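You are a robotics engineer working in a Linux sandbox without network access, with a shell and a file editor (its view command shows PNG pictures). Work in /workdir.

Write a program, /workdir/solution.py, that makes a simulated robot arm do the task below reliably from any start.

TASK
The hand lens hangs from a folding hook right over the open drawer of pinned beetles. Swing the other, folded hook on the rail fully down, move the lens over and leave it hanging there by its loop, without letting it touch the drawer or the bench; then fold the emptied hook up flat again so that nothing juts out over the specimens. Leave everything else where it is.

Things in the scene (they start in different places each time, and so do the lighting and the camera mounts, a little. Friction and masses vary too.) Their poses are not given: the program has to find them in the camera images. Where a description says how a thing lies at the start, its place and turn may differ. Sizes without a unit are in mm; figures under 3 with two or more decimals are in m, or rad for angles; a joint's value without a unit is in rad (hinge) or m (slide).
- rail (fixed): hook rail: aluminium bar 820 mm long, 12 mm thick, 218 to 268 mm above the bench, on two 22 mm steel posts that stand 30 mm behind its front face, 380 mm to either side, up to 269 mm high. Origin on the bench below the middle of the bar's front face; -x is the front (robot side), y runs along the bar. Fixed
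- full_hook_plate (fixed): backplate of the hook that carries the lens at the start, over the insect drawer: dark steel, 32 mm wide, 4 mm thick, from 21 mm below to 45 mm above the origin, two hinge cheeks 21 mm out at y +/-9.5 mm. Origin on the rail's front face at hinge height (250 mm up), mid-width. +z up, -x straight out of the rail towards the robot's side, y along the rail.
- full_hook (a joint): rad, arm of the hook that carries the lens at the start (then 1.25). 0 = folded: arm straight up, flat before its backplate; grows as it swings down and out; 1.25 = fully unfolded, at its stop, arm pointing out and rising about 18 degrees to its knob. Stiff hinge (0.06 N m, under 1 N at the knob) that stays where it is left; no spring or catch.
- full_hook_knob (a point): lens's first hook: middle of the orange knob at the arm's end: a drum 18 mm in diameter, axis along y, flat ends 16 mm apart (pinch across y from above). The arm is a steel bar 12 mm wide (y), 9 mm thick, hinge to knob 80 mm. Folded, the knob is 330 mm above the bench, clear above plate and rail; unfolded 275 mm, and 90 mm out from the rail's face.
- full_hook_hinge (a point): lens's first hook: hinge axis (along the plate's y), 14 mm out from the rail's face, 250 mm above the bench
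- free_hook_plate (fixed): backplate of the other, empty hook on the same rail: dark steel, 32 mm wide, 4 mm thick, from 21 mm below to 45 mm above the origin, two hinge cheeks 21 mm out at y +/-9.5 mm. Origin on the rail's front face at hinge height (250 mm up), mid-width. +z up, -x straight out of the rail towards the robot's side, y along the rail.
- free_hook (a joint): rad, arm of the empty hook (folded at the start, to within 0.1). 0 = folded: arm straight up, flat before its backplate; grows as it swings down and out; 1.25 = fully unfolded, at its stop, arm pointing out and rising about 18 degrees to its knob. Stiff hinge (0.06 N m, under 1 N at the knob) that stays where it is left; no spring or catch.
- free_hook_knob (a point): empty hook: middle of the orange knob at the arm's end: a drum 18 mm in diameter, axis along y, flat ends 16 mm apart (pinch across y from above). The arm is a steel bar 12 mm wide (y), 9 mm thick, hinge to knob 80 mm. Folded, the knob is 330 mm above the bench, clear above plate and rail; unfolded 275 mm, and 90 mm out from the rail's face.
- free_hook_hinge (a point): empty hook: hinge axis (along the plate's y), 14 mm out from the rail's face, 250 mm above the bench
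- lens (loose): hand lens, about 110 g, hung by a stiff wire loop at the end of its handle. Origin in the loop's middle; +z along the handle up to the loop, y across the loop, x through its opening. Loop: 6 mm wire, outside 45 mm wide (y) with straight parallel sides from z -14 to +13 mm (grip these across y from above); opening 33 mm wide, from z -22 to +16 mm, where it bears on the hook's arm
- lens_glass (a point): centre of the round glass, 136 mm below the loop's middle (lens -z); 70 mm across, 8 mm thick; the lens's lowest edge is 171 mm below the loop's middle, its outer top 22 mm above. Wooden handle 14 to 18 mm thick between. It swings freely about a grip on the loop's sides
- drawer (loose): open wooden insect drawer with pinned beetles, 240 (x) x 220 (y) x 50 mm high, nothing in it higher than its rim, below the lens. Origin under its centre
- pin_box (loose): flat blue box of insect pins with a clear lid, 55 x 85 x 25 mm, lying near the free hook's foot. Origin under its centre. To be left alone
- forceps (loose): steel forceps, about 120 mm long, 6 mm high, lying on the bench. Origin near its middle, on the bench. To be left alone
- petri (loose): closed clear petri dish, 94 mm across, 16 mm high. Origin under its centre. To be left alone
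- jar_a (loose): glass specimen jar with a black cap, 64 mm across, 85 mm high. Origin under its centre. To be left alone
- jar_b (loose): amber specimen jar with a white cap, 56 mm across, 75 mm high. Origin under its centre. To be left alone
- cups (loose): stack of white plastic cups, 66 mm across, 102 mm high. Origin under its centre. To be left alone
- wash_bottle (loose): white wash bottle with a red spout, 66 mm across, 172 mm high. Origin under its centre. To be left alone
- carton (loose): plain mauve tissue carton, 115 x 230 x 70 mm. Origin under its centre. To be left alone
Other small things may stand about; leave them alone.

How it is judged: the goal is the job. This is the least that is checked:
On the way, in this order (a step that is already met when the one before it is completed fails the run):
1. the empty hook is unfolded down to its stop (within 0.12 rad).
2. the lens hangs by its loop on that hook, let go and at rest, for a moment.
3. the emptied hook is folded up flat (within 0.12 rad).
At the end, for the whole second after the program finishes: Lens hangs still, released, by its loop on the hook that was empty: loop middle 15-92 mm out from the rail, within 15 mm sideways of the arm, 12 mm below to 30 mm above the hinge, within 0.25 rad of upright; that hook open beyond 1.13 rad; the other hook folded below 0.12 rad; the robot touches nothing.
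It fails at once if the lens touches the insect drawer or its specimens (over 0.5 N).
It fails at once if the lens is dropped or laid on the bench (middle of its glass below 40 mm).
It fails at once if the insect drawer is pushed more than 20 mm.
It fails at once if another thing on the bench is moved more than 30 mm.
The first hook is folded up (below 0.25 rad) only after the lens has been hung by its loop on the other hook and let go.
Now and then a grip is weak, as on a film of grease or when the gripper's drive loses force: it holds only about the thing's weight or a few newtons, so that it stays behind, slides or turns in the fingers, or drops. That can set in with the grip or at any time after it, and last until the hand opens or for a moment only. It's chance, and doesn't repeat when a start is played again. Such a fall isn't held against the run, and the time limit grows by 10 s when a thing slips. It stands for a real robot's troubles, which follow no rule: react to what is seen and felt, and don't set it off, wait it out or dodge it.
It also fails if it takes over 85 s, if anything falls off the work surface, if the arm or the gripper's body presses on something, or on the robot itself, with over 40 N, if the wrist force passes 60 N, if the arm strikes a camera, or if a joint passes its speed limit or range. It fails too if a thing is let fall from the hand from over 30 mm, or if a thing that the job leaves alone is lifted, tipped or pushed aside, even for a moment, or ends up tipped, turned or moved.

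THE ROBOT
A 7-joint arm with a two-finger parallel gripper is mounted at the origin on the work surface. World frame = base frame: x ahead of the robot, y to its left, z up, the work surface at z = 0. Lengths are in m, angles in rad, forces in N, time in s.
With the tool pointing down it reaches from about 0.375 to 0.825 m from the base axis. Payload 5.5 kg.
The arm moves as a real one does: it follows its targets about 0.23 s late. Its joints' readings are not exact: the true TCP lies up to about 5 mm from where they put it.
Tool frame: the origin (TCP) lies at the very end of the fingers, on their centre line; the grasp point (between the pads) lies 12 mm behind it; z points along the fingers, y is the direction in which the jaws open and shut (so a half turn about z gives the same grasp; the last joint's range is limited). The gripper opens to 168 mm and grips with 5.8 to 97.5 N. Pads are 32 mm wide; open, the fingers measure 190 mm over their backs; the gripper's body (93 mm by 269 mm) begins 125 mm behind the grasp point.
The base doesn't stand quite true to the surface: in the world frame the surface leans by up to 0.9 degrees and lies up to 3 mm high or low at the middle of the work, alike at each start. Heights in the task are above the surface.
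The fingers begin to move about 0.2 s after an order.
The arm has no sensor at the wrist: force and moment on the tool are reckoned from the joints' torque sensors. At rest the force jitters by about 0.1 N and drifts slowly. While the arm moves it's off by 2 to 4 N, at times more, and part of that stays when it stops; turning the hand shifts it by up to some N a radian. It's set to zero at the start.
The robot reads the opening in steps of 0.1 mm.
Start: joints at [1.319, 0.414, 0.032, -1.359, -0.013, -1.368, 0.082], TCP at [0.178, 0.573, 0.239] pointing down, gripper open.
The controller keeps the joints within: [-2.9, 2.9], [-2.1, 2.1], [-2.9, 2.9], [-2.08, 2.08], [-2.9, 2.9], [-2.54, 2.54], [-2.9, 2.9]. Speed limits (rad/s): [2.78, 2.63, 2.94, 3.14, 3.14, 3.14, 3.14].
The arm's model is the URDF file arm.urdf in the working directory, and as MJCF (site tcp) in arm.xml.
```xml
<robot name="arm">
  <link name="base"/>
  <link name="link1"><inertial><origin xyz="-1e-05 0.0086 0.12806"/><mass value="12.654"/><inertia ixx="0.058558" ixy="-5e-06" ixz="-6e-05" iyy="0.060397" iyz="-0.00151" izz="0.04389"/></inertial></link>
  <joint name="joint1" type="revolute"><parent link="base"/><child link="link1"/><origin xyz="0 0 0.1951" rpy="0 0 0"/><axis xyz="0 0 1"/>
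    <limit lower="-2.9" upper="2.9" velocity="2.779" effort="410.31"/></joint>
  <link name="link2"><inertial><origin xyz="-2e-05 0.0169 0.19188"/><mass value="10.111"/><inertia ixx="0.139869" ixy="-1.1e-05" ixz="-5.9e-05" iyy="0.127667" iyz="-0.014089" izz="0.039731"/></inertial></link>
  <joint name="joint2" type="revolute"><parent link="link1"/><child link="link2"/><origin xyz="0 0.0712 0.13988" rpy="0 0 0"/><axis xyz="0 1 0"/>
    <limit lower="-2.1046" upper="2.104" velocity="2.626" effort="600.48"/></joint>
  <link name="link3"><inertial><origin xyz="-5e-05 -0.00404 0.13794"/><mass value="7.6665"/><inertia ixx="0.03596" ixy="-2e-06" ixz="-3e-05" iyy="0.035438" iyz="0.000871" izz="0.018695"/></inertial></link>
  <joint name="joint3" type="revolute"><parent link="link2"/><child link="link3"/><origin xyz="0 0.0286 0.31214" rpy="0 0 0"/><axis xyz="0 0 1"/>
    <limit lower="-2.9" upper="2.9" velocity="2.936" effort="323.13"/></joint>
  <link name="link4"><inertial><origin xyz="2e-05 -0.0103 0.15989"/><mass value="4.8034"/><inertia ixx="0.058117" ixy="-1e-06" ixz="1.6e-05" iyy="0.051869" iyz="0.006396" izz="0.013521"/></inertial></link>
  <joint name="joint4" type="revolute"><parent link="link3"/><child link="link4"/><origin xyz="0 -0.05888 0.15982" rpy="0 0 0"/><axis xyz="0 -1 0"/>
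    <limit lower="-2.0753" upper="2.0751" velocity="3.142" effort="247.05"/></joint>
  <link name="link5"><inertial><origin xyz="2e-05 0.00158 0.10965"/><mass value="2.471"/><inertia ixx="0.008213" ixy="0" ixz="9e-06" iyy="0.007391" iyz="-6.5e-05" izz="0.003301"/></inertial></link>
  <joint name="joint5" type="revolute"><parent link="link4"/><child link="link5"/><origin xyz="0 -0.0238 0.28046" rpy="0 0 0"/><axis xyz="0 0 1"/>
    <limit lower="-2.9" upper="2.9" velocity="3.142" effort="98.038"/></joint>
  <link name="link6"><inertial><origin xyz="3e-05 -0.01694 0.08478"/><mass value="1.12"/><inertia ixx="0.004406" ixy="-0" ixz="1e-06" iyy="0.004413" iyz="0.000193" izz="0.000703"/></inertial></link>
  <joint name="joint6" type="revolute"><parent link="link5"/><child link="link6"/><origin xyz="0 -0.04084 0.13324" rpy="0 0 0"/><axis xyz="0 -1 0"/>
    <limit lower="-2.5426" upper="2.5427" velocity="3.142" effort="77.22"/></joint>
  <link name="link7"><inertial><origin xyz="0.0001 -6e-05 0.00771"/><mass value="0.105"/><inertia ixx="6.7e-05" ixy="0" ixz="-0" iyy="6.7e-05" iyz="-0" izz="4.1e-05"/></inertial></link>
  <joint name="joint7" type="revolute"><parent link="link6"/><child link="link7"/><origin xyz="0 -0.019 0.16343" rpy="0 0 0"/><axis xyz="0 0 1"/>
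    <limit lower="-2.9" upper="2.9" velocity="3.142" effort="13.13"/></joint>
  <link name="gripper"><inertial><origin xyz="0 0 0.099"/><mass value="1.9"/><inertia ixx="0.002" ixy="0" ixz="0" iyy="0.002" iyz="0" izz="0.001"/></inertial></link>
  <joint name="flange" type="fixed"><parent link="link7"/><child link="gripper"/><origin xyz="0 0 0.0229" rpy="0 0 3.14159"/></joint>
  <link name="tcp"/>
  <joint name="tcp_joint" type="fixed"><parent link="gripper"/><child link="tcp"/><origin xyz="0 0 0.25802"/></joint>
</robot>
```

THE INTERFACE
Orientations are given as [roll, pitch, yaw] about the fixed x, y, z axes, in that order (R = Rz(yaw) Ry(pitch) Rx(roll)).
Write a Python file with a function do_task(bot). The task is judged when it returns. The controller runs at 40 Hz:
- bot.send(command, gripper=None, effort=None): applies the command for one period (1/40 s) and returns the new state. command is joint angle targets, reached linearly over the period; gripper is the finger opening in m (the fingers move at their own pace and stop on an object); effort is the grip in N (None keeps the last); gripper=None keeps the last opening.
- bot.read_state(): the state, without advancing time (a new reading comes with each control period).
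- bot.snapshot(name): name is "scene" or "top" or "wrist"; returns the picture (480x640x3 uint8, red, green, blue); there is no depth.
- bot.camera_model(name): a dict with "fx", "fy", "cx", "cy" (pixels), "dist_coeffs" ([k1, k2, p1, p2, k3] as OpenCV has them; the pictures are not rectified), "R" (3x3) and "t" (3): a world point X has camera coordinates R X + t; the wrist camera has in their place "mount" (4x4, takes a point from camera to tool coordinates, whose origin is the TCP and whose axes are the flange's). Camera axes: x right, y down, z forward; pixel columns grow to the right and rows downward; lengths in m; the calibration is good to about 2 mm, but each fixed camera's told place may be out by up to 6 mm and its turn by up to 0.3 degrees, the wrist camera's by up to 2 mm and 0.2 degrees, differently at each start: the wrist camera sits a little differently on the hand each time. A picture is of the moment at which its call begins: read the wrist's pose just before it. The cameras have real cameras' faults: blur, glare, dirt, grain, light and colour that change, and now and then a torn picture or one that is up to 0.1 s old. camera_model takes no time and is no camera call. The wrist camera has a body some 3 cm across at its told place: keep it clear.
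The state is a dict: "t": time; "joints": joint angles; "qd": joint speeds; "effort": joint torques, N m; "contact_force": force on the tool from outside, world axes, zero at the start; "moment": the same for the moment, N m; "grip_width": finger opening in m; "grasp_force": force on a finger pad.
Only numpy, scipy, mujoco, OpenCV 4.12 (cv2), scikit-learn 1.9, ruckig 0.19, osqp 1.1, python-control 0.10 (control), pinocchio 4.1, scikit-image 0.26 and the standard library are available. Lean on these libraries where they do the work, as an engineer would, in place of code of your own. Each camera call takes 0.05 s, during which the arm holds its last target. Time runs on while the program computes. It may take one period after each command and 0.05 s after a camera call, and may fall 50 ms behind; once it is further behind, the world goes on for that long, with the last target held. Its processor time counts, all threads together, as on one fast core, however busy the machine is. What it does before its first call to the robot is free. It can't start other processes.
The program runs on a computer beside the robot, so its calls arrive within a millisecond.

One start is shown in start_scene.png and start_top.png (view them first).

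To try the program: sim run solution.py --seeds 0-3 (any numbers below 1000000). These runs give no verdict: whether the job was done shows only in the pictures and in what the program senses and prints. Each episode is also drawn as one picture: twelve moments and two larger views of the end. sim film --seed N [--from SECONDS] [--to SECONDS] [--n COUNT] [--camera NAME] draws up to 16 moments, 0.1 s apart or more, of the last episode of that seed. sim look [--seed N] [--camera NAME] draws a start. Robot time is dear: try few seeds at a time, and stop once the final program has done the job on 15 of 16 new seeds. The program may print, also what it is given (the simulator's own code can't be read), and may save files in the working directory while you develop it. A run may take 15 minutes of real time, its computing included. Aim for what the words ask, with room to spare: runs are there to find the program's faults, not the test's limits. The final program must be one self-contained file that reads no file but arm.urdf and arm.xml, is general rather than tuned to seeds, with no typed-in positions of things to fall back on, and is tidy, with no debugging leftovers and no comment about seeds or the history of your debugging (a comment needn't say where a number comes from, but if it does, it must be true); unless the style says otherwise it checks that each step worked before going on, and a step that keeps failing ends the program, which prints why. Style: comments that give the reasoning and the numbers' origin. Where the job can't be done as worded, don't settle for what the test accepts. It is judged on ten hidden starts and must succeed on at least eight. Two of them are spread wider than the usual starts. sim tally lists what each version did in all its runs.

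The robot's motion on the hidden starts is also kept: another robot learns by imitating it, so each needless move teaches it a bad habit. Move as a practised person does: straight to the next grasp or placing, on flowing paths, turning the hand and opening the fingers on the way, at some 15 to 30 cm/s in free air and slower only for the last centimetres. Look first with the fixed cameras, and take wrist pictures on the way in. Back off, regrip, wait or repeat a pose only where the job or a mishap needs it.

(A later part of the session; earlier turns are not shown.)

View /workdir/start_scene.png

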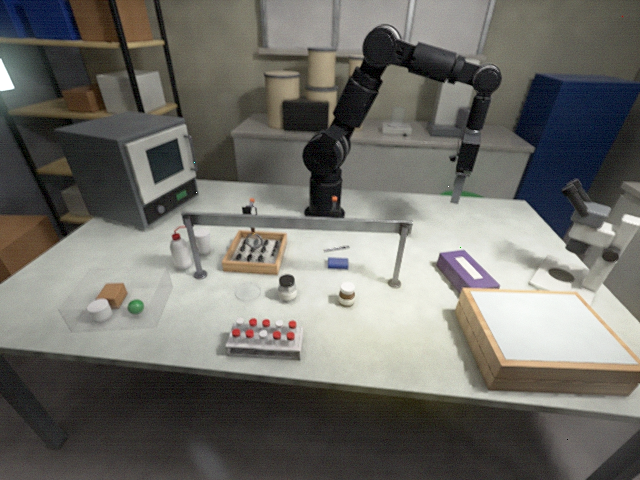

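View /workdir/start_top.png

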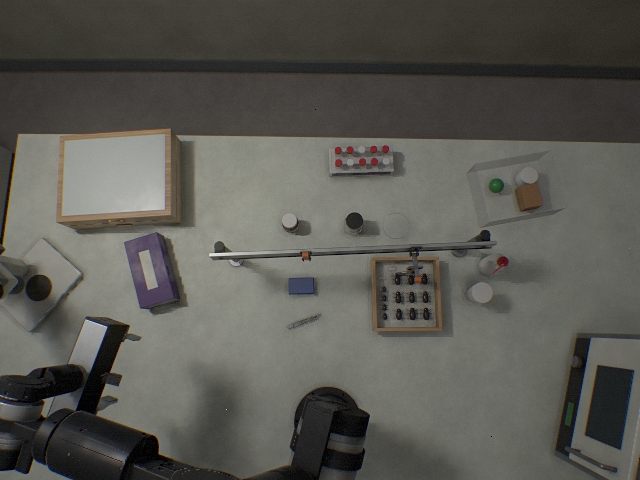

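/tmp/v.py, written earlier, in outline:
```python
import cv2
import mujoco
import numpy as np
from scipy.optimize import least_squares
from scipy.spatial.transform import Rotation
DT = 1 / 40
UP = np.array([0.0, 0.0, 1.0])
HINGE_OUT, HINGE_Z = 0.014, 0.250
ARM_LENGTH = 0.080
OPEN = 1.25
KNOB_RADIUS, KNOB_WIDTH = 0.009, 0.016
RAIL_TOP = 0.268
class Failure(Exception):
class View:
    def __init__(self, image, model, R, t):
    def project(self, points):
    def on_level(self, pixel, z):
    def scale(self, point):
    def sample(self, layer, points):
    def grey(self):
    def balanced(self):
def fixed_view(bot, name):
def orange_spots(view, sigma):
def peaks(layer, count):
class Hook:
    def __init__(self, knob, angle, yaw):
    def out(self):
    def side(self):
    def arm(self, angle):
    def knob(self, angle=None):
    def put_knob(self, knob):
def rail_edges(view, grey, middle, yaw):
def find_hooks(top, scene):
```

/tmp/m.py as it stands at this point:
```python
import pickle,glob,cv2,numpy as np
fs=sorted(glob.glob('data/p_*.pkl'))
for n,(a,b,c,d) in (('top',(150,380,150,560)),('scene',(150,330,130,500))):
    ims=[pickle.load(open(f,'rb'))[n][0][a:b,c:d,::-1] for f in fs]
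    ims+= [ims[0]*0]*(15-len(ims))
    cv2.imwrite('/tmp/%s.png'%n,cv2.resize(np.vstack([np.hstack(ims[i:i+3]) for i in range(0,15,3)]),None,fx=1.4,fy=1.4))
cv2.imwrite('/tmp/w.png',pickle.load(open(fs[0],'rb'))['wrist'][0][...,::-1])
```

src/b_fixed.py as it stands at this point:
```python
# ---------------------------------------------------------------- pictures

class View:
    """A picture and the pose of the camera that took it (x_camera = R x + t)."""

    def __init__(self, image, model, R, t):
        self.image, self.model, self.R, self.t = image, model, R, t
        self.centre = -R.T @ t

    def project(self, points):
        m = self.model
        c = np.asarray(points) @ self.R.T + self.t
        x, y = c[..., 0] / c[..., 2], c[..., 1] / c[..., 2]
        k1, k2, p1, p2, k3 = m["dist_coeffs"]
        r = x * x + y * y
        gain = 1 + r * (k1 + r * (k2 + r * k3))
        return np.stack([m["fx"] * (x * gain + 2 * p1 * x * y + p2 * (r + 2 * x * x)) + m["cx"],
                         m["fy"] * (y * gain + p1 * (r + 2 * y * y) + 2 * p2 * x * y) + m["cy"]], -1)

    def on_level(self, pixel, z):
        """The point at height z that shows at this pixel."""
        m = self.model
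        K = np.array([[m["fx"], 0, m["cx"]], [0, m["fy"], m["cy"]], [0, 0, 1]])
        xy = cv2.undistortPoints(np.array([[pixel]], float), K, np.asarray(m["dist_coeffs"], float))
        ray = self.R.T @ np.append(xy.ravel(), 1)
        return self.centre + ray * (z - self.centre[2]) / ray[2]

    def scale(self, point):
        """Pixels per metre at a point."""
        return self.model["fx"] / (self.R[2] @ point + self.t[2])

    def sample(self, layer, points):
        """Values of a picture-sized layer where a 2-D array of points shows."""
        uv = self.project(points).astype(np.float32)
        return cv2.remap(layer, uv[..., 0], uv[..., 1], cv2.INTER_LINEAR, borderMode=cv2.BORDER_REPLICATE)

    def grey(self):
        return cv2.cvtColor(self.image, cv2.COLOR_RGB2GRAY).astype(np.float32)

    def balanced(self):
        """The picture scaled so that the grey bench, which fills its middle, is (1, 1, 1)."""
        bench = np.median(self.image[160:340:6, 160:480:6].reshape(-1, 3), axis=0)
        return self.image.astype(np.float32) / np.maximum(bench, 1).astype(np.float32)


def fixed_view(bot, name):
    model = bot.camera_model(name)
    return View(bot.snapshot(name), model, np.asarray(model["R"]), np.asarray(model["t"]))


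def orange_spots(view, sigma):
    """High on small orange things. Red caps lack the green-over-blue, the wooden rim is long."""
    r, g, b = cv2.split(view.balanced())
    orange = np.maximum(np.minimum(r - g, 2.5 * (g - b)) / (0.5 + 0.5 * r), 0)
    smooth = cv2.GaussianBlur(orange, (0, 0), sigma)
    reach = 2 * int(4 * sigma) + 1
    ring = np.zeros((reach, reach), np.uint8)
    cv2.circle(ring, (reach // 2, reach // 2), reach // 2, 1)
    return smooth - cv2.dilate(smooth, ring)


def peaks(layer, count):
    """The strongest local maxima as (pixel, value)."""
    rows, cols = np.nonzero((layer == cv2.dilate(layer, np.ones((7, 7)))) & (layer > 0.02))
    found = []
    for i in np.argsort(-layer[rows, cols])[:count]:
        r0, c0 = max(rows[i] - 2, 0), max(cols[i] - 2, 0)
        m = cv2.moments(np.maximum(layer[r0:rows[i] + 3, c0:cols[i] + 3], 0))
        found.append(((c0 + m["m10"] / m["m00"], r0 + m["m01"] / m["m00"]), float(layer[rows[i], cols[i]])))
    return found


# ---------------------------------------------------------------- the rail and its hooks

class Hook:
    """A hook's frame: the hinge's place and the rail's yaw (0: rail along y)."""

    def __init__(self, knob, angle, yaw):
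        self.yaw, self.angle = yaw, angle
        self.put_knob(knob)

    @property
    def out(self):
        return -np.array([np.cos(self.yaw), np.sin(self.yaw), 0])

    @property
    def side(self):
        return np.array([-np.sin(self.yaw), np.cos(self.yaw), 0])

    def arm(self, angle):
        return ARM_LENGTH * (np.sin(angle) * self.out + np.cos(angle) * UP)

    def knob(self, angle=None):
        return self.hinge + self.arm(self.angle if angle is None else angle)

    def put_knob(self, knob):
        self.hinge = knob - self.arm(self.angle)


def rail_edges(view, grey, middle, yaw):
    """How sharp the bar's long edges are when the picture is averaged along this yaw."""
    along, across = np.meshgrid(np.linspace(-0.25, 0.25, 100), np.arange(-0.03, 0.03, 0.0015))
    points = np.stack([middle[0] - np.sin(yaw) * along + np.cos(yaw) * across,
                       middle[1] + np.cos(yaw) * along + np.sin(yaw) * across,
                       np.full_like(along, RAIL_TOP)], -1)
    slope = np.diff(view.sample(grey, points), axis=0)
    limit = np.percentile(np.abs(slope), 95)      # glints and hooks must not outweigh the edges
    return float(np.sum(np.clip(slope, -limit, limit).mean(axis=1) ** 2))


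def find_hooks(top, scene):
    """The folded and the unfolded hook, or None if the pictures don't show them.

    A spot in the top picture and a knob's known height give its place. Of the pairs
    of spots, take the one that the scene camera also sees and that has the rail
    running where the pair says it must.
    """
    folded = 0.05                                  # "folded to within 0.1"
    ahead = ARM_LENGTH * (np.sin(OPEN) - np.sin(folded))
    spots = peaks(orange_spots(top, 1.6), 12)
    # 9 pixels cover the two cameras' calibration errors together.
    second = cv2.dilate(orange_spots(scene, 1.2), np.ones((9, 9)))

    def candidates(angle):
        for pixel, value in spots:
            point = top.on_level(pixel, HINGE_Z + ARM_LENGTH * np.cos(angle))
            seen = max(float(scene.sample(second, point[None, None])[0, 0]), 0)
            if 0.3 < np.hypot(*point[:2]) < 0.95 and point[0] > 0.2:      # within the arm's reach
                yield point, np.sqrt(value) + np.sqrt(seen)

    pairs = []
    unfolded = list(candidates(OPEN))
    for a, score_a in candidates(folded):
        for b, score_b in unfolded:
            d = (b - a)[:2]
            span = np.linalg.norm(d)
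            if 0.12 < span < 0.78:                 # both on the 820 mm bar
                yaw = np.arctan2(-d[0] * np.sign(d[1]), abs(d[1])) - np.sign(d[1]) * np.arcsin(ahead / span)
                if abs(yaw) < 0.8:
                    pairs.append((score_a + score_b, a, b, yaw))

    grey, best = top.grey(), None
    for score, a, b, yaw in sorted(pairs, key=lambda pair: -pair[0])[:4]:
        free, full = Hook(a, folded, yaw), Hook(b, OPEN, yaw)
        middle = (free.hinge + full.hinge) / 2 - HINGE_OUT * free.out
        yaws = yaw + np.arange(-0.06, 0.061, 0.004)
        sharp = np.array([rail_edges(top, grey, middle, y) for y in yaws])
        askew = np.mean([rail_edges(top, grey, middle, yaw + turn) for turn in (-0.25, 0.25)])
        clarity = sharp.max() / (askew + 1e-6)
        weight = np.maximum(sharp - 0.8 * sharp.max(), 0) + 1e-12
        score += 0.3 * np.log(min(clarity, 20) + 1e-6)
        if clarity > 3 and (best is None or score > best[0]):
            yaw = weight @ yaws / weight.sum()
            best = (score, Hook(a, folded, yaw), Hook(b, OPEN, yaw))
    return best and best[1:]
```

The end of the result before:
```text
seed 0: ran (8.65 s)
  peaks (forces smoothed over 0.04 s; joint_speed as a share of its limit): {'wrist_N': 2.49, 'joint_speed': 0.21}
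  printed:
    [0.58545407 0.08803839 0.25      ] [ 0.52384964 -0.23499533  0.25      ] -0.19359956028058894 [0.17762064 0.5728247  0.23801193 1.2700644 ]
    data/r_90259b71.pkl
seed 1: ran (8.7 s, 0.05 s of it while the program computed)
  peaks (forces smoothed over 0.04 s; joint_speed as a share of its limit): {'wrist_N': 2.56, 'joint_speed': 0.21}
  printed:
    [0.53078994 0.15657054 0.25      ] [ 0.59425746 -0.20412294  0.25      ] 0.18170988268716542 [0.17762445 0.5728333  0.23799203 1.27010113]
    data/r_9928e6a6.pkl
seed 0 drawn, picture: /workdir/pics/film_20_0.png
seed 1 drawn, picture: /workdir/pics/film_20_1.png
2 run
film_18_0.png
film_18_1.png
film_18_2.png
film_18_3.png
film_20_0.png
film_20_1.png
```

```bash
cd /workdir; cat > /tmp/lib.py <<'E'
import sys,pickle,numpy as np,cv2,mujoco,glob
import os
os.system('cd /workdir; cat src/[a-z]_*.py > /tmp/v.py')
sys.path.insert(0,'/tmp')
from v import *
np.set_printoptions(precision=4,suppress=True,linewidth=160)
M=mujoco.MjModel.from_xml_path('/workdir/arm.xml');D=mujoco.MjData(M)
def fk(q):
    D.qpos[:]=q;mujoco.mj_kinematics(M,D);return D.site_xpos[0].copy(),D.site_xmat[0].reshape(3,3).copy()
def load(f):
    d=pickle.load(open(f if '/' in f else '/workdir/data/r_%s.pkl'%f,'rb'));vs=[]
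    for n,st,im in d['pics']:
        m=d['models'][n]
        if n=='wrist':
            p,R=fk(st['joints']);mo=m['mount'];tc=(R@mo[:3,:3]).T
            v=View(im,m,tc,-tc@(p+R@mo[:3,3]));v.tcp=p
        else: v=View(im,m,m['R'],m['t'])
        v.name=n;v.time=st['t'];v.st=st;vs.append(v)
    return d,vs
def sheet(ims,n,f,s=1):
    ims=list(ims);ims+=[ims[0]*0]*(-len(ims)%n)
    cv2.imwrite(f,cv2.resize(np.vstack([np.hstack(ims[i:i+n]) for i in range(0,len(ims),n)]),None,fx=s,fy=s)[...,::-1])
def lab(im,t):
    im=im.copy();cv2.putText(im,t,(3,14),0,.5,(255,255,0),1);return im
E
cat > /tmp/t2.py <<'E'
from lib import *
for k in ('90259b71','9928e6a6'):
    d,vs=load(k); w=[v for v in vs if v.name=='wrist']
    sheet([lab(v.image,'%.2f'%v.time) for v in w[7:31:2]],3,'/tmp/%s.png'%k,0.9)
    sheet([v.image[100:400,170:470] for v in (w[-6],w[-1])],2,'/tmp/z%s.png'%k,2.5)
import matplotlib;matplotlib.use('Agg');import matplotlib.pyplot as P
t=[s[3]['t'] for s in d['steps']];c=np.array([fk(s[0])[0] for s in d['steps']]);a=np.array([fk(s[3]['joints'])[0] for s in d['steps']])
f,ax=P.subplots(4,figsize=(14,12));ax[0].plot(t,c,'--');ax[0].plot(t,a);ax[1].plot(t[1:],np.diff(a,axis=0)/np.diff(t)[:,None]);ax[1].plot(t[1:],np.diff(c,axis=0)/np.diff(t)[:,None],':');ax[2].plot(t,[s[3]['contact_force'] for s in d['steps']]);ax[3].plot(t,[s[3]['grip_width'] for s in d['steps']]);P.savefig('/tmp/pl.png')
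print((a-c)[-30:]*1e3)
E
python /tmp/t2.py
```

View /tmp/90259b71.png

View /tmp/z9928e6a6.png

View /workdir/pics/film_20_1.png

```text
[[-0.0667  2.2243 18.9535]
 [-0.1783  2.1261 17.5154]
 [-0.2304  2.0043 15.8893]
 [-0.289   1.8341 14.1762]
 [-0.2741  1.6711 12.4526]
 [-0.322   1.4904 10.6579]
 [-0.299   1.3641  9.0592]
 [-0.3052  0.9343  5.2346]
 [-0.2562  0.8545  4.3144]
 [-0.2173  0.7109  3.5697]
 [-0.1474  0.6118  2.9848]
 [-0.0829  0.5004  2.4993]
 [-0.0089  0.3987  2.1188]
 [ 0.0521  0.3178  1.833 ]
 [ 0.0931  0.2508  1.5902]
 [ 0.1932  0.0954  1.068 ]
 [ 0.1963  0.0707  0.9315]
 [ 0.1824  0.0697  0.8333]
 [ 0.1648  0.0166  0.7278]
 [ 0.1703  0.0142  0.6301]
 [ 0.1661  0.0208  0.5432]
 [ 0.1687  0.0241  0.4841]
 [ 0.148   0.0022  0.4041]
 [ 0.1171 -0.0346  0.2829]
 [ 0.0972 -0.0074  0.2358]
 [ 0.081  -0.0121  0.1918]
 [ 0.0779 -0.0239  0.1952]
 [ 0.0757 -0.0036  0.1449]
 [ 0.0457 -0.05    0.1245]
 [ 0.0483 -0.0094  0.0973]]
```

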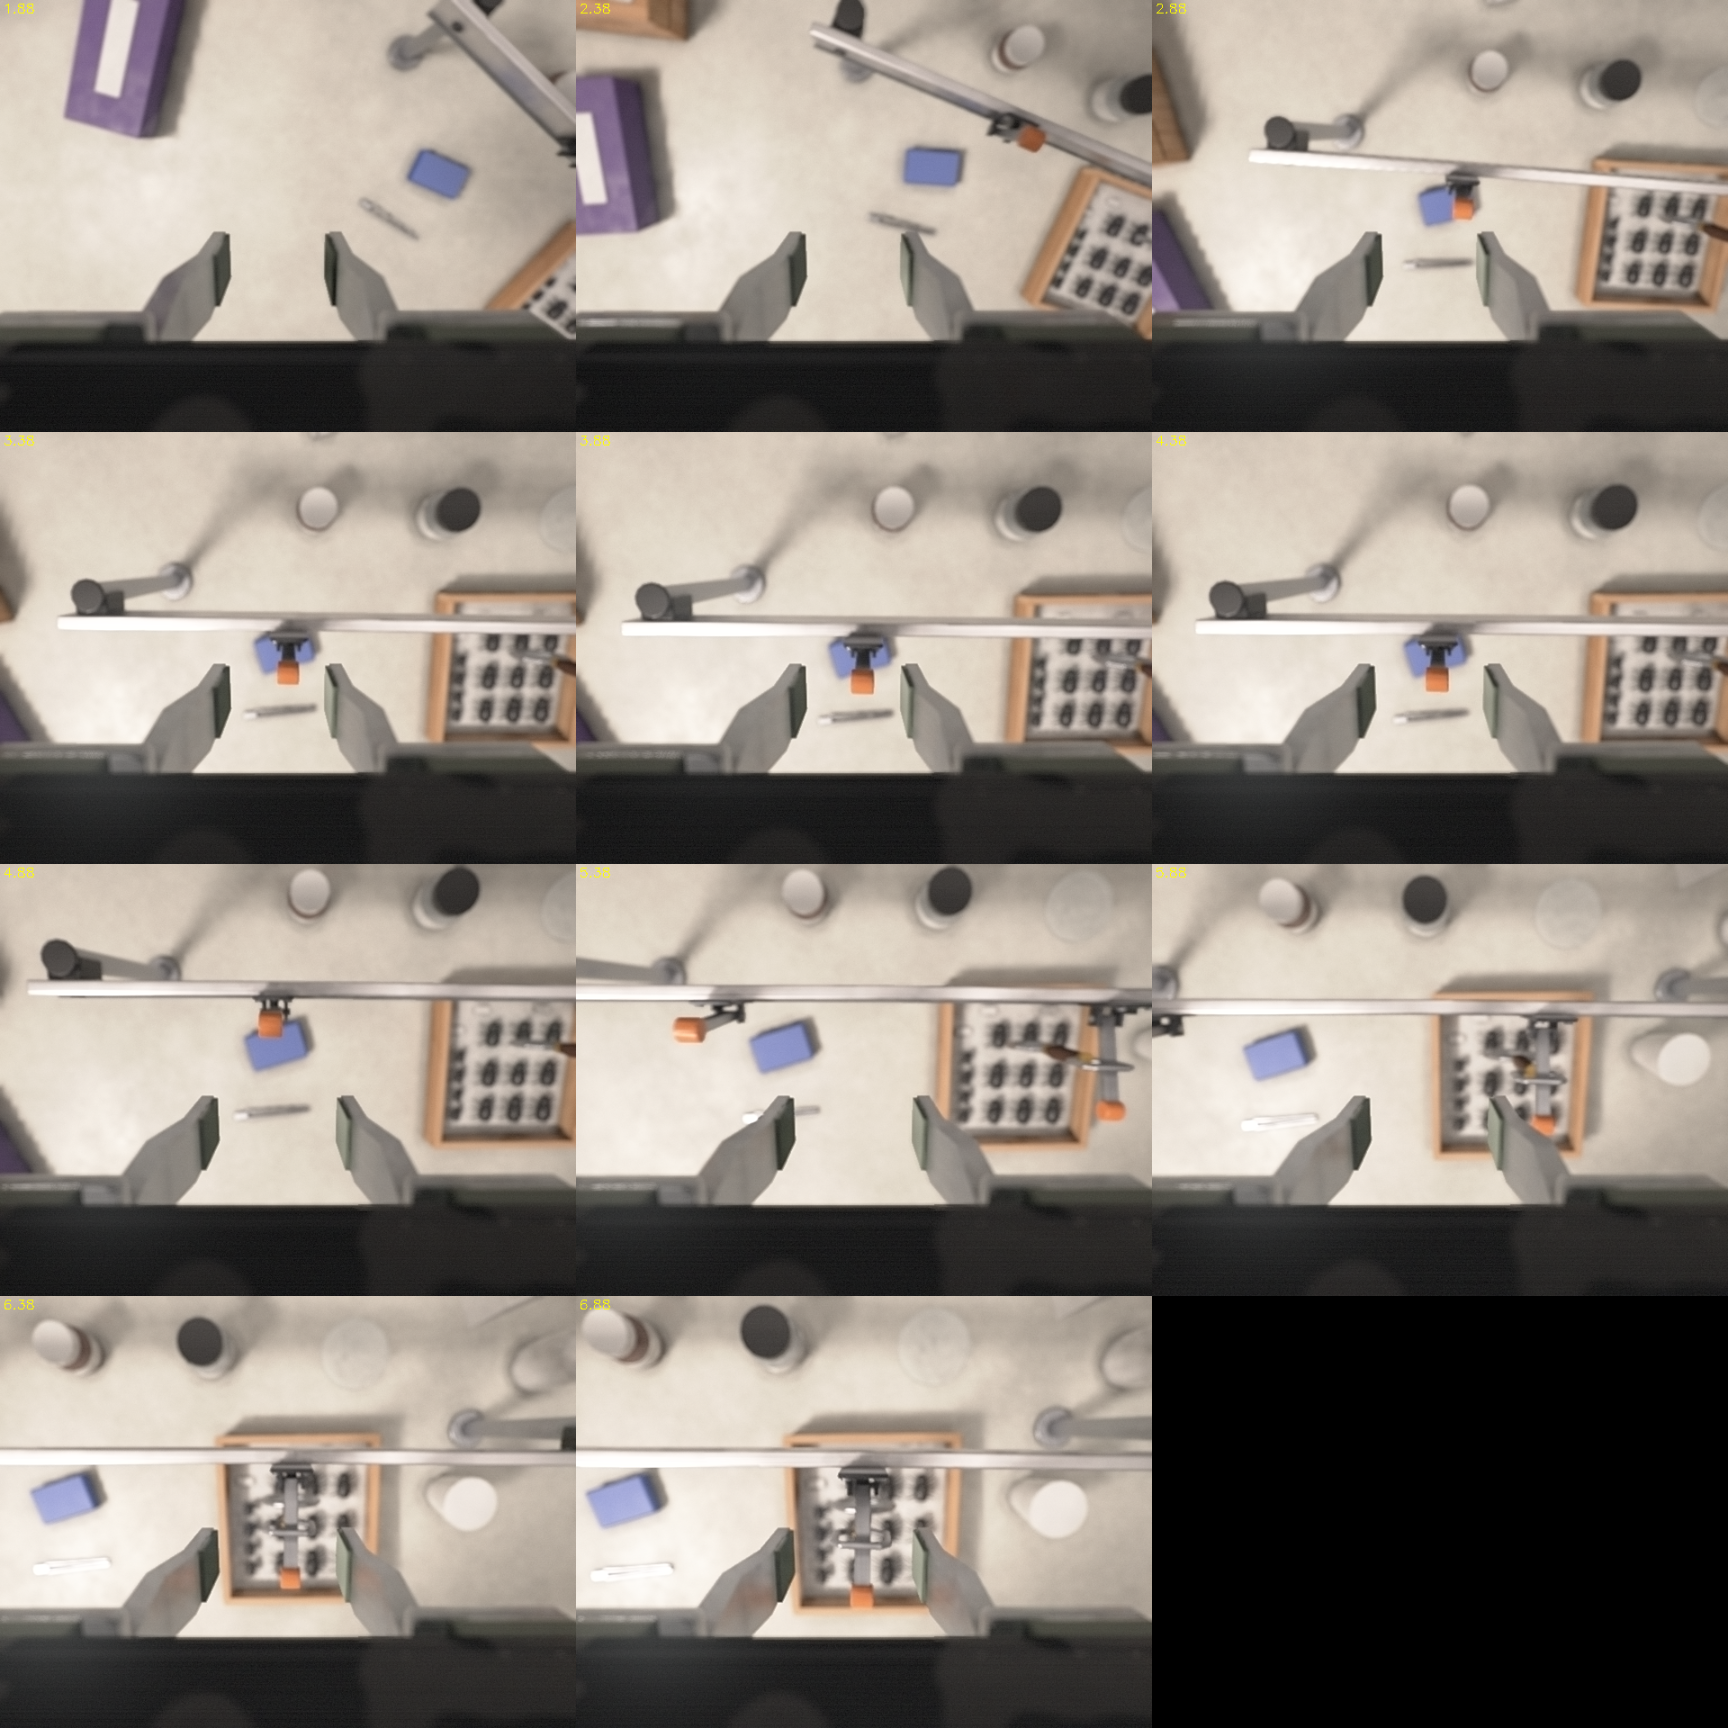

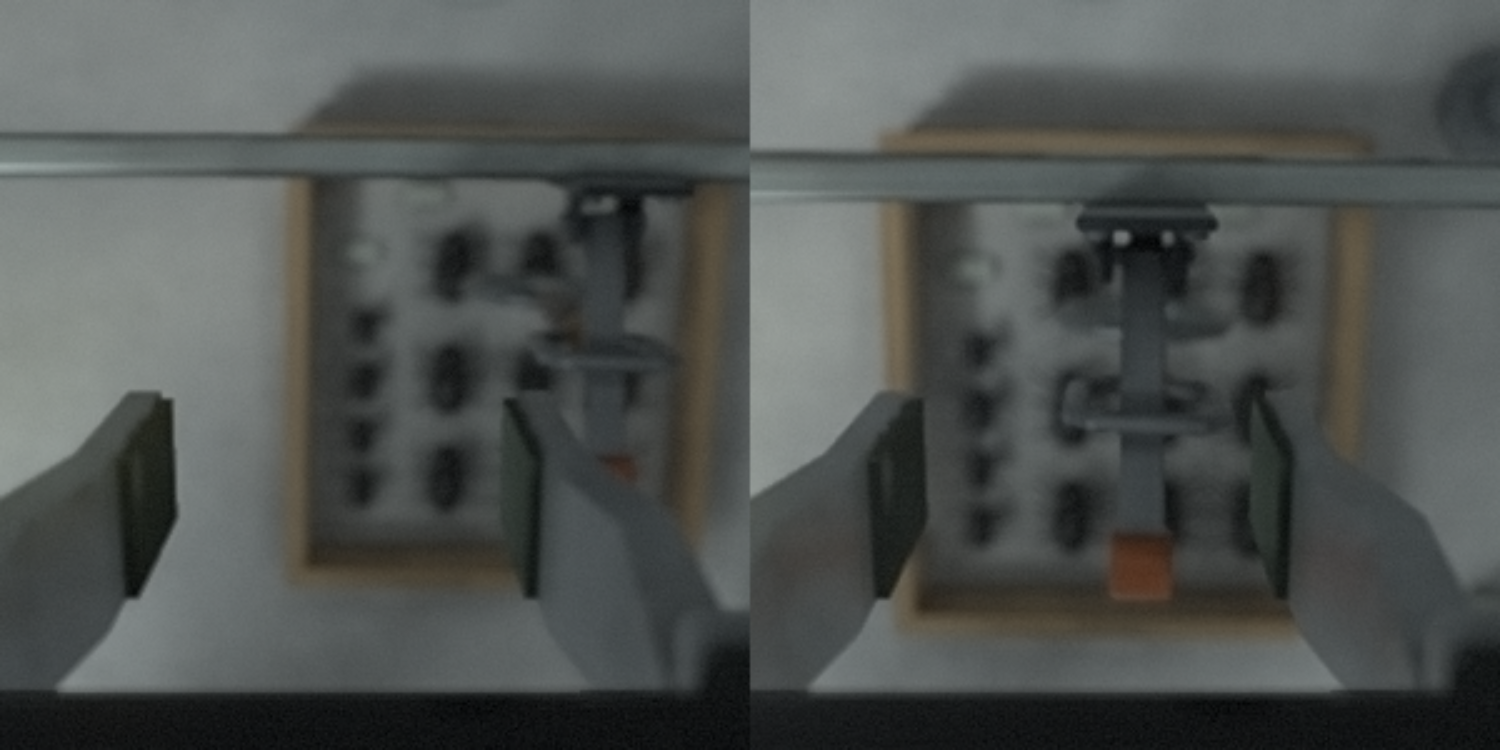

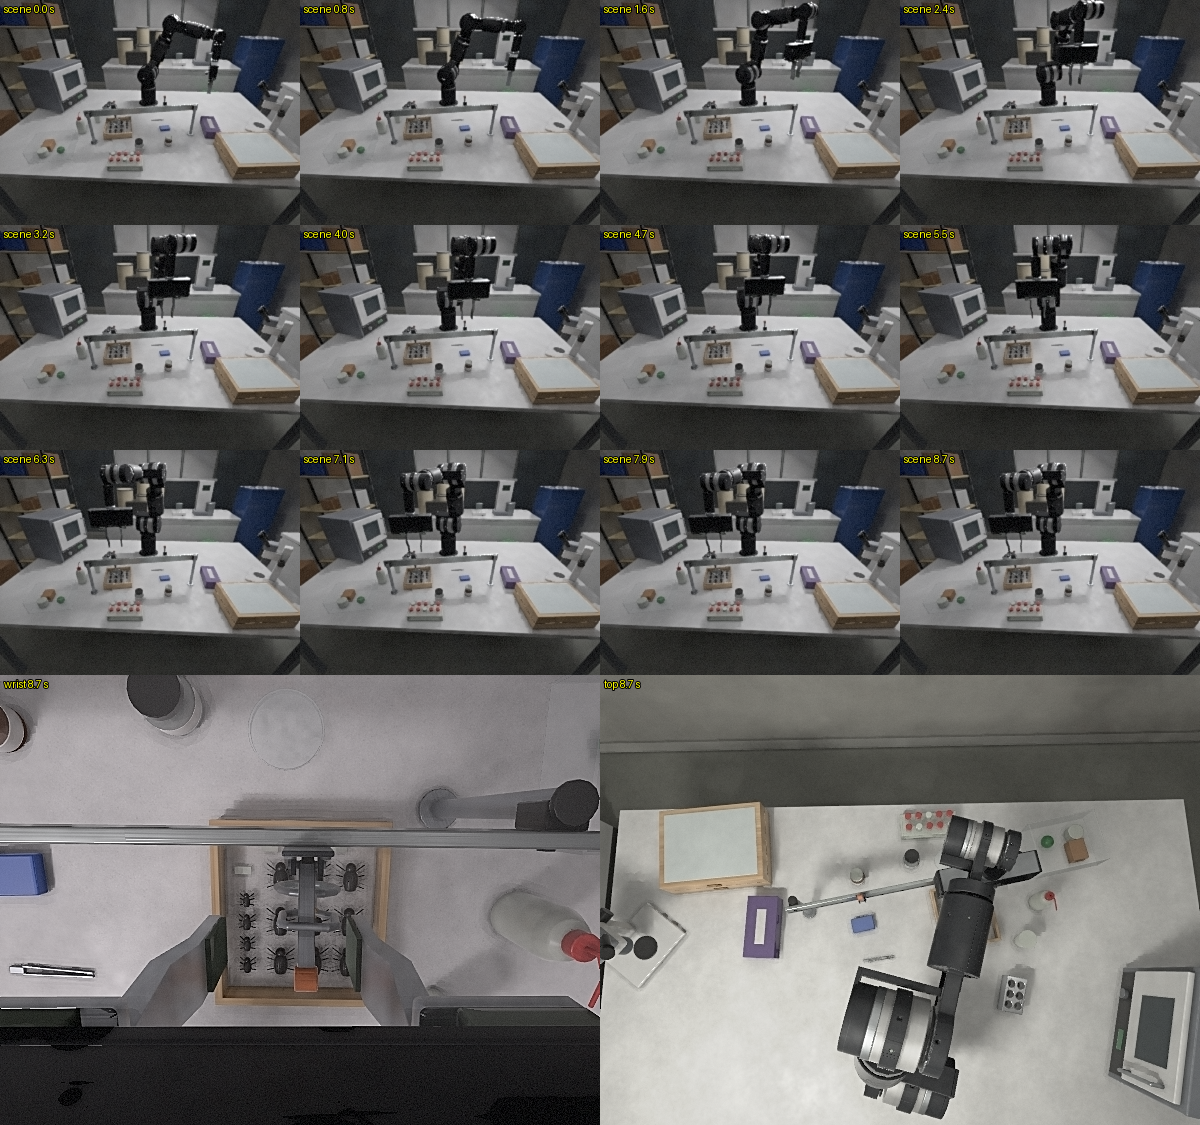

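View /tmp/pl.png

View /tmp/z90259b71.png

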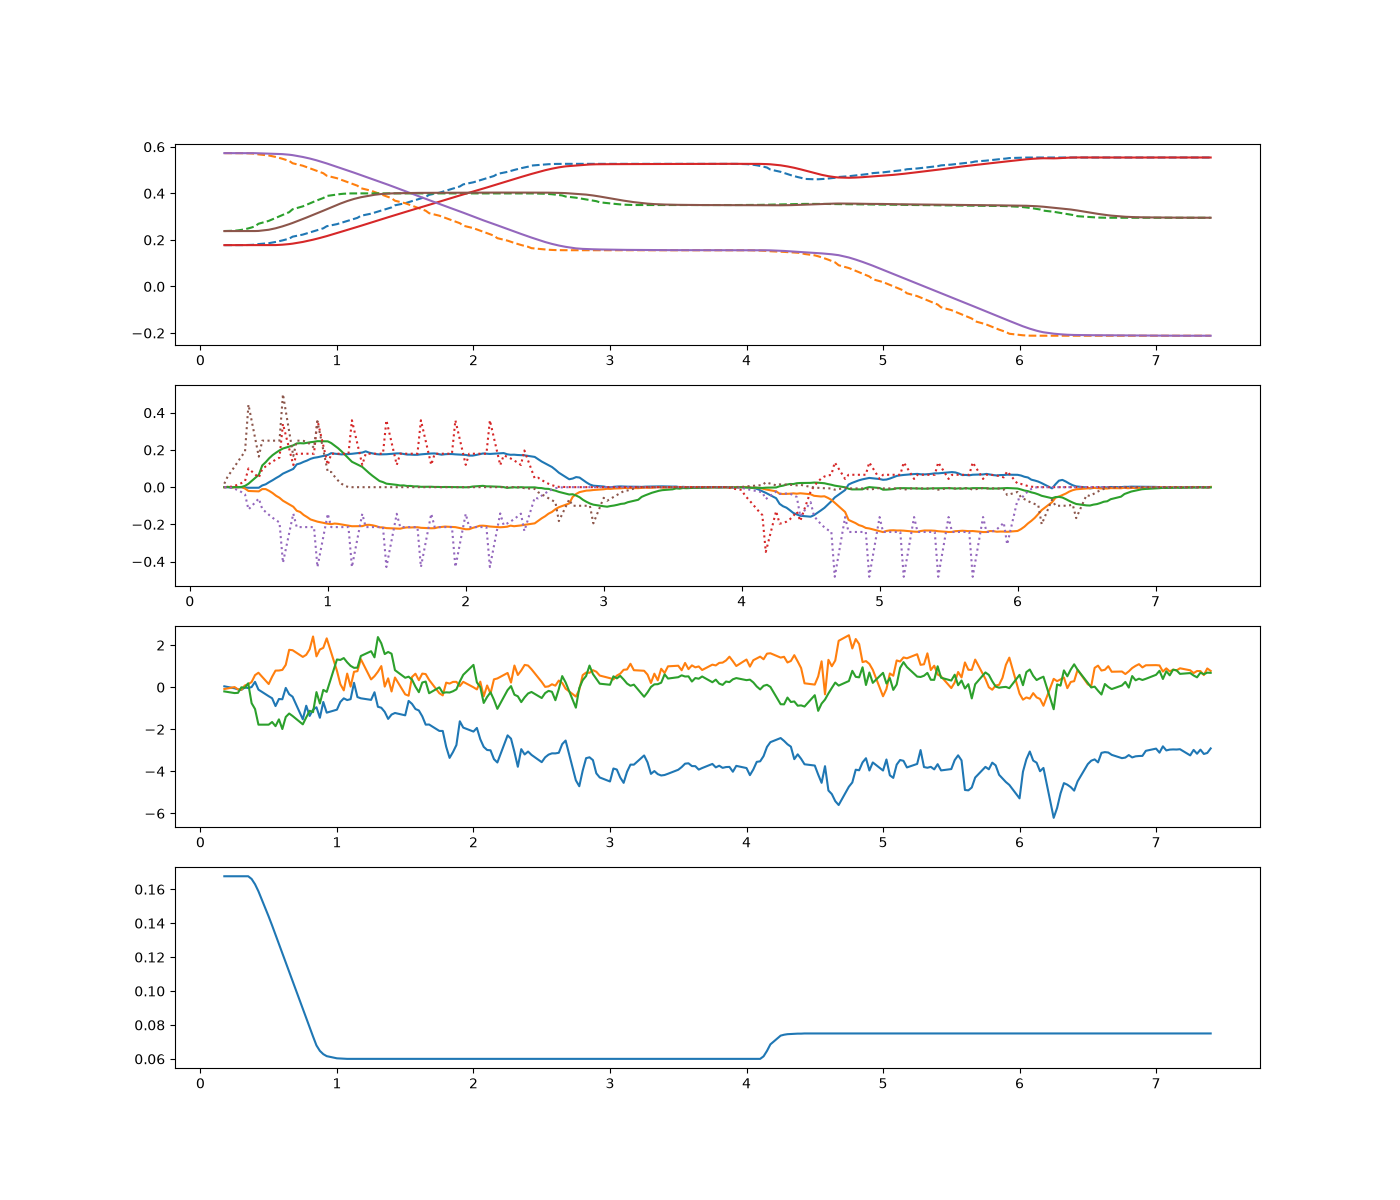

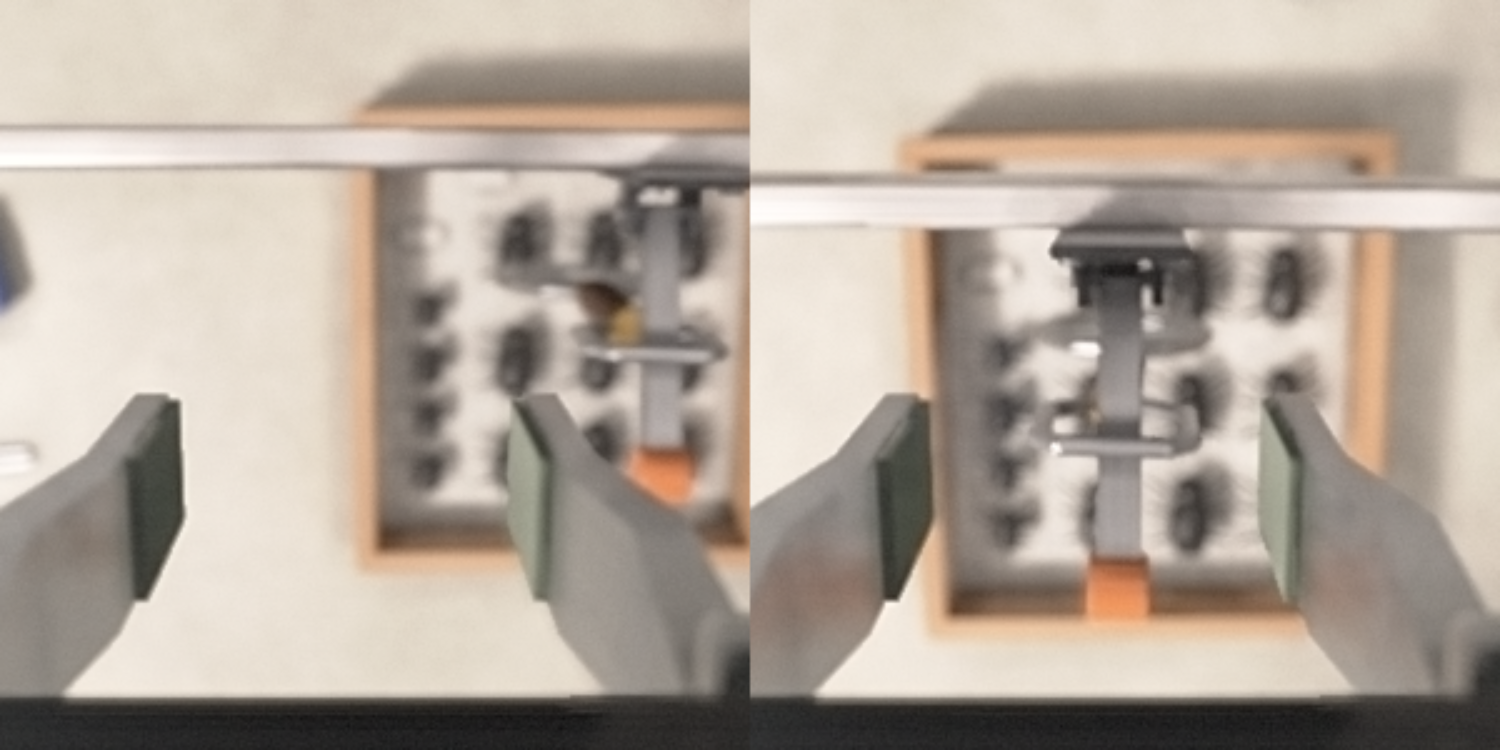

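```bash
cd /workdir; cat > src/c_wrist.py <<'E'
# ---------------------------------------------------------------- wrist measurements

def knob_outline(view, point, side):
    """The drum's outline in the picture."""
    turn = np.linspace(0, 2 * np.pi, 16, endpoint=False)[:, None]
    circle = point + KNOB_RADIUS * (np.cos(turn) * UP + np.sin(turn) * np.cross(side, UP))
    rims = np.vstack([circle + side * KNOB_WIDTH / 2, circle - side * KNOB_WIDTH / 2])
    return cv2.convexHull(view.project(rims).astype(np.float32))


def see_knob(view, point, side, reach):
    """The pixel of a whole knob within `reach` of where `point` should show, or None."""
    if view.scale(point) < 0:
        return None
    centre, size = view.project(point), view.scale(point) * 2 * KNOB_RADIUS
    if not (size < centre[0] < 640 - size and size < centre[1] < 480 - size):
        return None
    half = view.scale(point) * reach + 1.2 * size
    u0, v0 = np.maximum(centre - half, 0).astype(int)
    u1, v1 = (centre + half).astype(int)
    r, g, b = cv2.split(cv2.GaussianBlur(view.balanced((slice(v0, v1), slice(u0, u1))), (0, 0), 1.0))
    orange = np.minimum(r - g, 3 * (g - b)) / (r + g + 0.1)
    core = int(0.6 * size) | 1
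    _, level, _, (u, v) = cv2.minMaxLoc(cv2.blur(orange, (core, core)))
    if level < 0.06:
        return None
    outline = knob_outline(view, point, side)
    area = cv2.contourArea(outline)
    # The drawer's wood is up to half as orange as a knob: raise the bar until they part.
    for share in (0.5, 0.6, 0.7):
        mask = cv2.morphologyEx((orange > share * level).astype(np.uint8), cv2.MORPH_OPEN, np.ones((5, 5)))
        _, labels, stats, middles = cv2.connectedComponentsWithStats(mask)
        blob = labels[v, u]
        extent = stats[blob, 2:4] / np.ptp(outline[:, 0], axis=0)
        if blob and 0.7 < stats[blob, 4] / area < 1.3 and np.all((0.8 < extent) & (extent < 1.3)):
            view.dbg=(share,stats[blob, 4] / area,extent,level)
            return middles[blob] + (u0, v0)
    return None


E
python - <<'E'
p='/workdir/src/b_fixed.py';s=open(p).read()
s=s.replace("def balanced(self):","def balanced(self, window=...):").replace("return self.image.astype(np.float32) / np.max","return self.image[window].astype(np.float32) / np.max").replace("self.image[160:340:6, 160:480:6]","self.image[120:330:6, 60:580:6]")
open(p,'w').write(s)
E
cat > /tmp/t3.py <<'E'
from lib import *
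for k in ('90259b71','9928e6a6'):
    d,vs=load(k); w=[v for v in vs if v.name=='wrist']
    hooks=find_hooks(vs[0],vs[1])
    for h in hooks:
        obs=[(v,see_knob(v,h.knob(),h.side,0.025)) for v in w];obs=[o for o in obs if o[1] is not None]
        r=least_squares(lambda p:np.concatenate([v.project(p)-px for v,px in obs]),h.knob(),loss='cauchy')
        print(k,h.knob(),(r.x-h.knob())*1e3)
        for v,px in obs:
            vel=(fk(v.st['joints']+v.st['qd']*1e-3)[0]-v.tcp)*1e3
            print('  %.2f'%v.time,px,px-v.project(r.x),vel,v.dbg[0],'%.2f'%v.dbg[1],v.dbg[2],'%.2f'%v.dbg[3])
E
python /tmp/t3.py
```

```text
90259b71 [0.5815 0.0888 0.3299] [-4.8462 -5.0843  2.7221]
  2.12 [608.4905 153.5243] [-0.6518  1.7639] [ 0.1782 -0.2123  0.0042] 0.5 0.84 [0.8414 0.8884] 0.22
  2.38 [506.2997 153.4983] [0.538  0.0342] [ 0.1783 -0.2112  0.0013] 0.5 0.78 [0.8026 0.8688] 0.21
  2.62 [412.146  185.3813] [0.3411 0.2629] [ 0.176  -0.208   0.0014] 0.5 0.75 [0.8274 0.8591] 0.21
  2.88 [346.5423 231.5904] [ 0.9814 -0.1159] [ 0.1075 -0.1345 -0.0167] 0.5 0.79 [0.8814 0.9768] 0.20
  3.12 [323.1716 255.8946] [-0.1301  0.6352] [ 0.0339 -0.0188 -0.0697] 0.5 0.72 [0.9093 0.9145] 0.20
  3.38 [320.1667 267.686 ] [-0.0324  0.0901] [ 0.0025 -0.0064 -0.0967] 0.5 0.77 [0.9201 0.957 ] 0.21
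  3.62 [318.5379 275.5868] [-0.1423  0.1054] [ 0.0046 -0.0023 -0.0175] 0.5 0.79 [0.9483 0.9431] 0.21
  3.88 [318.1445 277.5647] [-0.1222  0.2488] [-0.0002 -0.0006 -0.0031] 0.5 0.79 [0.9445 0.9393] 0.20
  4.12 [317.8396 277.657 ] [-0.2669  0.1947] [-0.      0.     -0.0007] 0.5 0.77 [0.9049 0.9374] 0.21
  4.38 [316.6199 274.8328] [-0.2349 -0.068 ] [-0.0356 -0.0077 -0.0043] 0.5 0.78 [0.9387 0.9336] 0.21
  4.88 [299.6559 176.3842] [-0.4745 -0.8159] [-0.0863 -0.0649  0.0049] 0.5 0.75 [0.8865 0.9371] 0.21
  5.12 [254.2113 170.8383] [29.4295 -2.2344] [-0.0271 -0.2332 -0.0115] 0.5 0.73 [0.8088 0.9586] 0.20
  5.38 [126.9161 183.1884] [ 3.0545 -0.779 ] [-0.0218 -0.2461 -0.0074] 0.5 0.70 [0.8778 0.8967] 0.17
90259b71 [ 0.4493 -0.2205  0.2752] [-8.8105 -3.2397  3.2294]
  5.38 [592.2686 273.7496] [-1.308  -1.2281] [-0.0218 -0.2461 -0.0074] 0.5 0.89 [1.0026 0.9433] 0.20
  5.62 [514.3559 283.9129] [0.2219 0.4378] [-0.033  -0.2462 -0.0001] 0.5 1.00 [0.9794 1.1468] 0.20
  5.88 [435.308  289.0329] [ 0.8365 -1.4767] [-0.0166 -0.246  -0.0067] 0.5 0.81 [1.0075 0.9657] 0.18
  6.12 [358.2156 300.9918] [ 0.2848 -0.1485] [-0.0239 -0.1912 -0.0201] 0.5 0.90 [0.9593 0.9972] 0.18
  6.38 [322.6614 316.7304] [-0.1932  2.9419] [ 0.009  -0.0328 -0.0751] 0.5 1.15 [1.0683 1.2482] 0.18
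  6.62 [319.4644 327.8622] [0.0612 1.9748] [-0.0034 -0.0042 -0.0876] 0.6 1.00 [1.1941 1.0053] 0.18
  6.88 [317.4953 334.3975] [-0.2713  0.1384] [ 0.0024 -0.0038 -0.0208] 0.6 0.90 [1.2565 0.8517] 0.19
  7.12 [316.9362 336.0591] [-0.059  -0.1689] [-0.0006 -0.0002 -0.0041] 0.6 0.89 [1.208  0.8454] 0.19
9928e6a6 [0.5269 0.1558 0.3299] [  4.1082 -11.56     1.0148]
  1.93 [604.6109 234.1492] [0.5106 2.3258] [ 0.1755 -0.2178  0.001 ] 0.5 0.90 [0.9035 0.9517] 0.25
  2.17 [525.6937 213.5397] [15.688   2.2806] [ 0.1788 -0.212   0.0038] 0.5 0.84 [0.9093 0.8868] 0.24
  2.42 [415.5577 218.5577] [-0.5068  0.259 ] [ 0.1692 -0.2015 -0.0004] 0.5 0.82 [0.9066 0.9251] 0.22
  2.67 [349.4328 239.1367] [-0.102  -0.1802] [ 0.0675 -0.1041 -0.0303] 0.5 0.81 [0.9094 0.963 ] 0.22
  2.92 [331.8168 251.9621] [-0.331   0.0857] [ 0.0053 -0.0143 -0.0961] 0.5 0.81 [0.9409 0.943 ] 0.21
  3.17 [329.5246 261.114 ] [-0.3519  0.0886] [ 0.002  -0.0058 -0.0787] 0.5 0.82 [0.9456 0.9424] 0.21
  3.42 [328.3756 266.5288] [-0.4124 -0.0333] [ 0.0045 -0.001  -0.0144] 0.5 0.81 [0.91   0.9425] 0.21
  3.67 [328.0794 268.046 ] [-0.4711  0.1688] [-0.0002 -0.0003 -0.0032] 0.5 0.83 [0.9419 0.9713] 0.22
  3.92 [328.0385 268.2809] [-0.4072  0.3616] [-0.0004 -0.0001 -0.0006] 0.5 0.82 [0.9405 0.9353] 0.22
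  4.17 [327.5617 264.8354] [-0.3048 -0.0633] [-0.0367 -0.0138 -0.003 ] 0.5 0.82 [0.9368 0.9668] 0.22
  4.42 [323.2555 220.6097] [ 0.4398 -0.1854] [-0.1568 -0.0343  0.0226] 0.5 0.81 [0.8794 0.9575] 0.23
  4.67 [311.9657 165.5605] [ 0.5001 -1.0994] [-0.0455 -0.0956  0.006 ] 0.5 0.74 [0.96   0.8692] 0.24
  4.92 [236.6974 160.4347] [ 0.7571 -0.6096] [ 0.0474 -0.2261 -0.0004] 0.5 0.74 [0.842  0.9273] 0.23
  5.17 [136.5129 164.8039] [0.8446 0.0628] [ 0.0671 -0.2347 -0.0052] 0.5 0.73 [0.8533 0.8921] 0.19
9928e6a6 [ 0.5196 -0.2178  0.2752] [  0.2281 -11.1584   2.6946]
  5.42 [572.3591 274.1271] [ 0.1678 -0.8139] [ 0.0757 -0.2371 -0.0052] 0.5 0.76 [0.9042 0.8964] 0.23
  5.67 [491.8244 285.6792] [-0.6362  0.2465] [ 0.0668 -0.2375 -0.0054] 0.5 0.87 [0.927  1.0562] 0.24
  6.17 [345.5958 299.3903] [-0.1451 -0.8721] [ 0.0133 -0.1125 -0.0497] 0.5 0.82 [0.9981 0.9053] 0.22
  6.42 [329.6027 309.1651] [ 0.1583 -0.7068] [ 0.0013 -0.0104 -0.0919] 0.5 0.89 [1.0382 0.9405] 0.24
  6.67 [328.1256 321.4557] [0.1026 0.3106] [ 0.0002 -0.0061 -0.0624] 0.5 0.91 [1.0034 0.9431] 0.23
  6.92 [326.5248 326.4969] [0.0588 0.3945] [ 0.0012 -0.0026 -0.0092] 0.5 0.90 [1.0164 0.9893] 0.23
  7.17 [326.1733 327.5215] [0.0641 0.6347] [-0.0003 -0.0001 -0.0025] 0.5 0.93 [1.0509 0.9853] 0.24
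```

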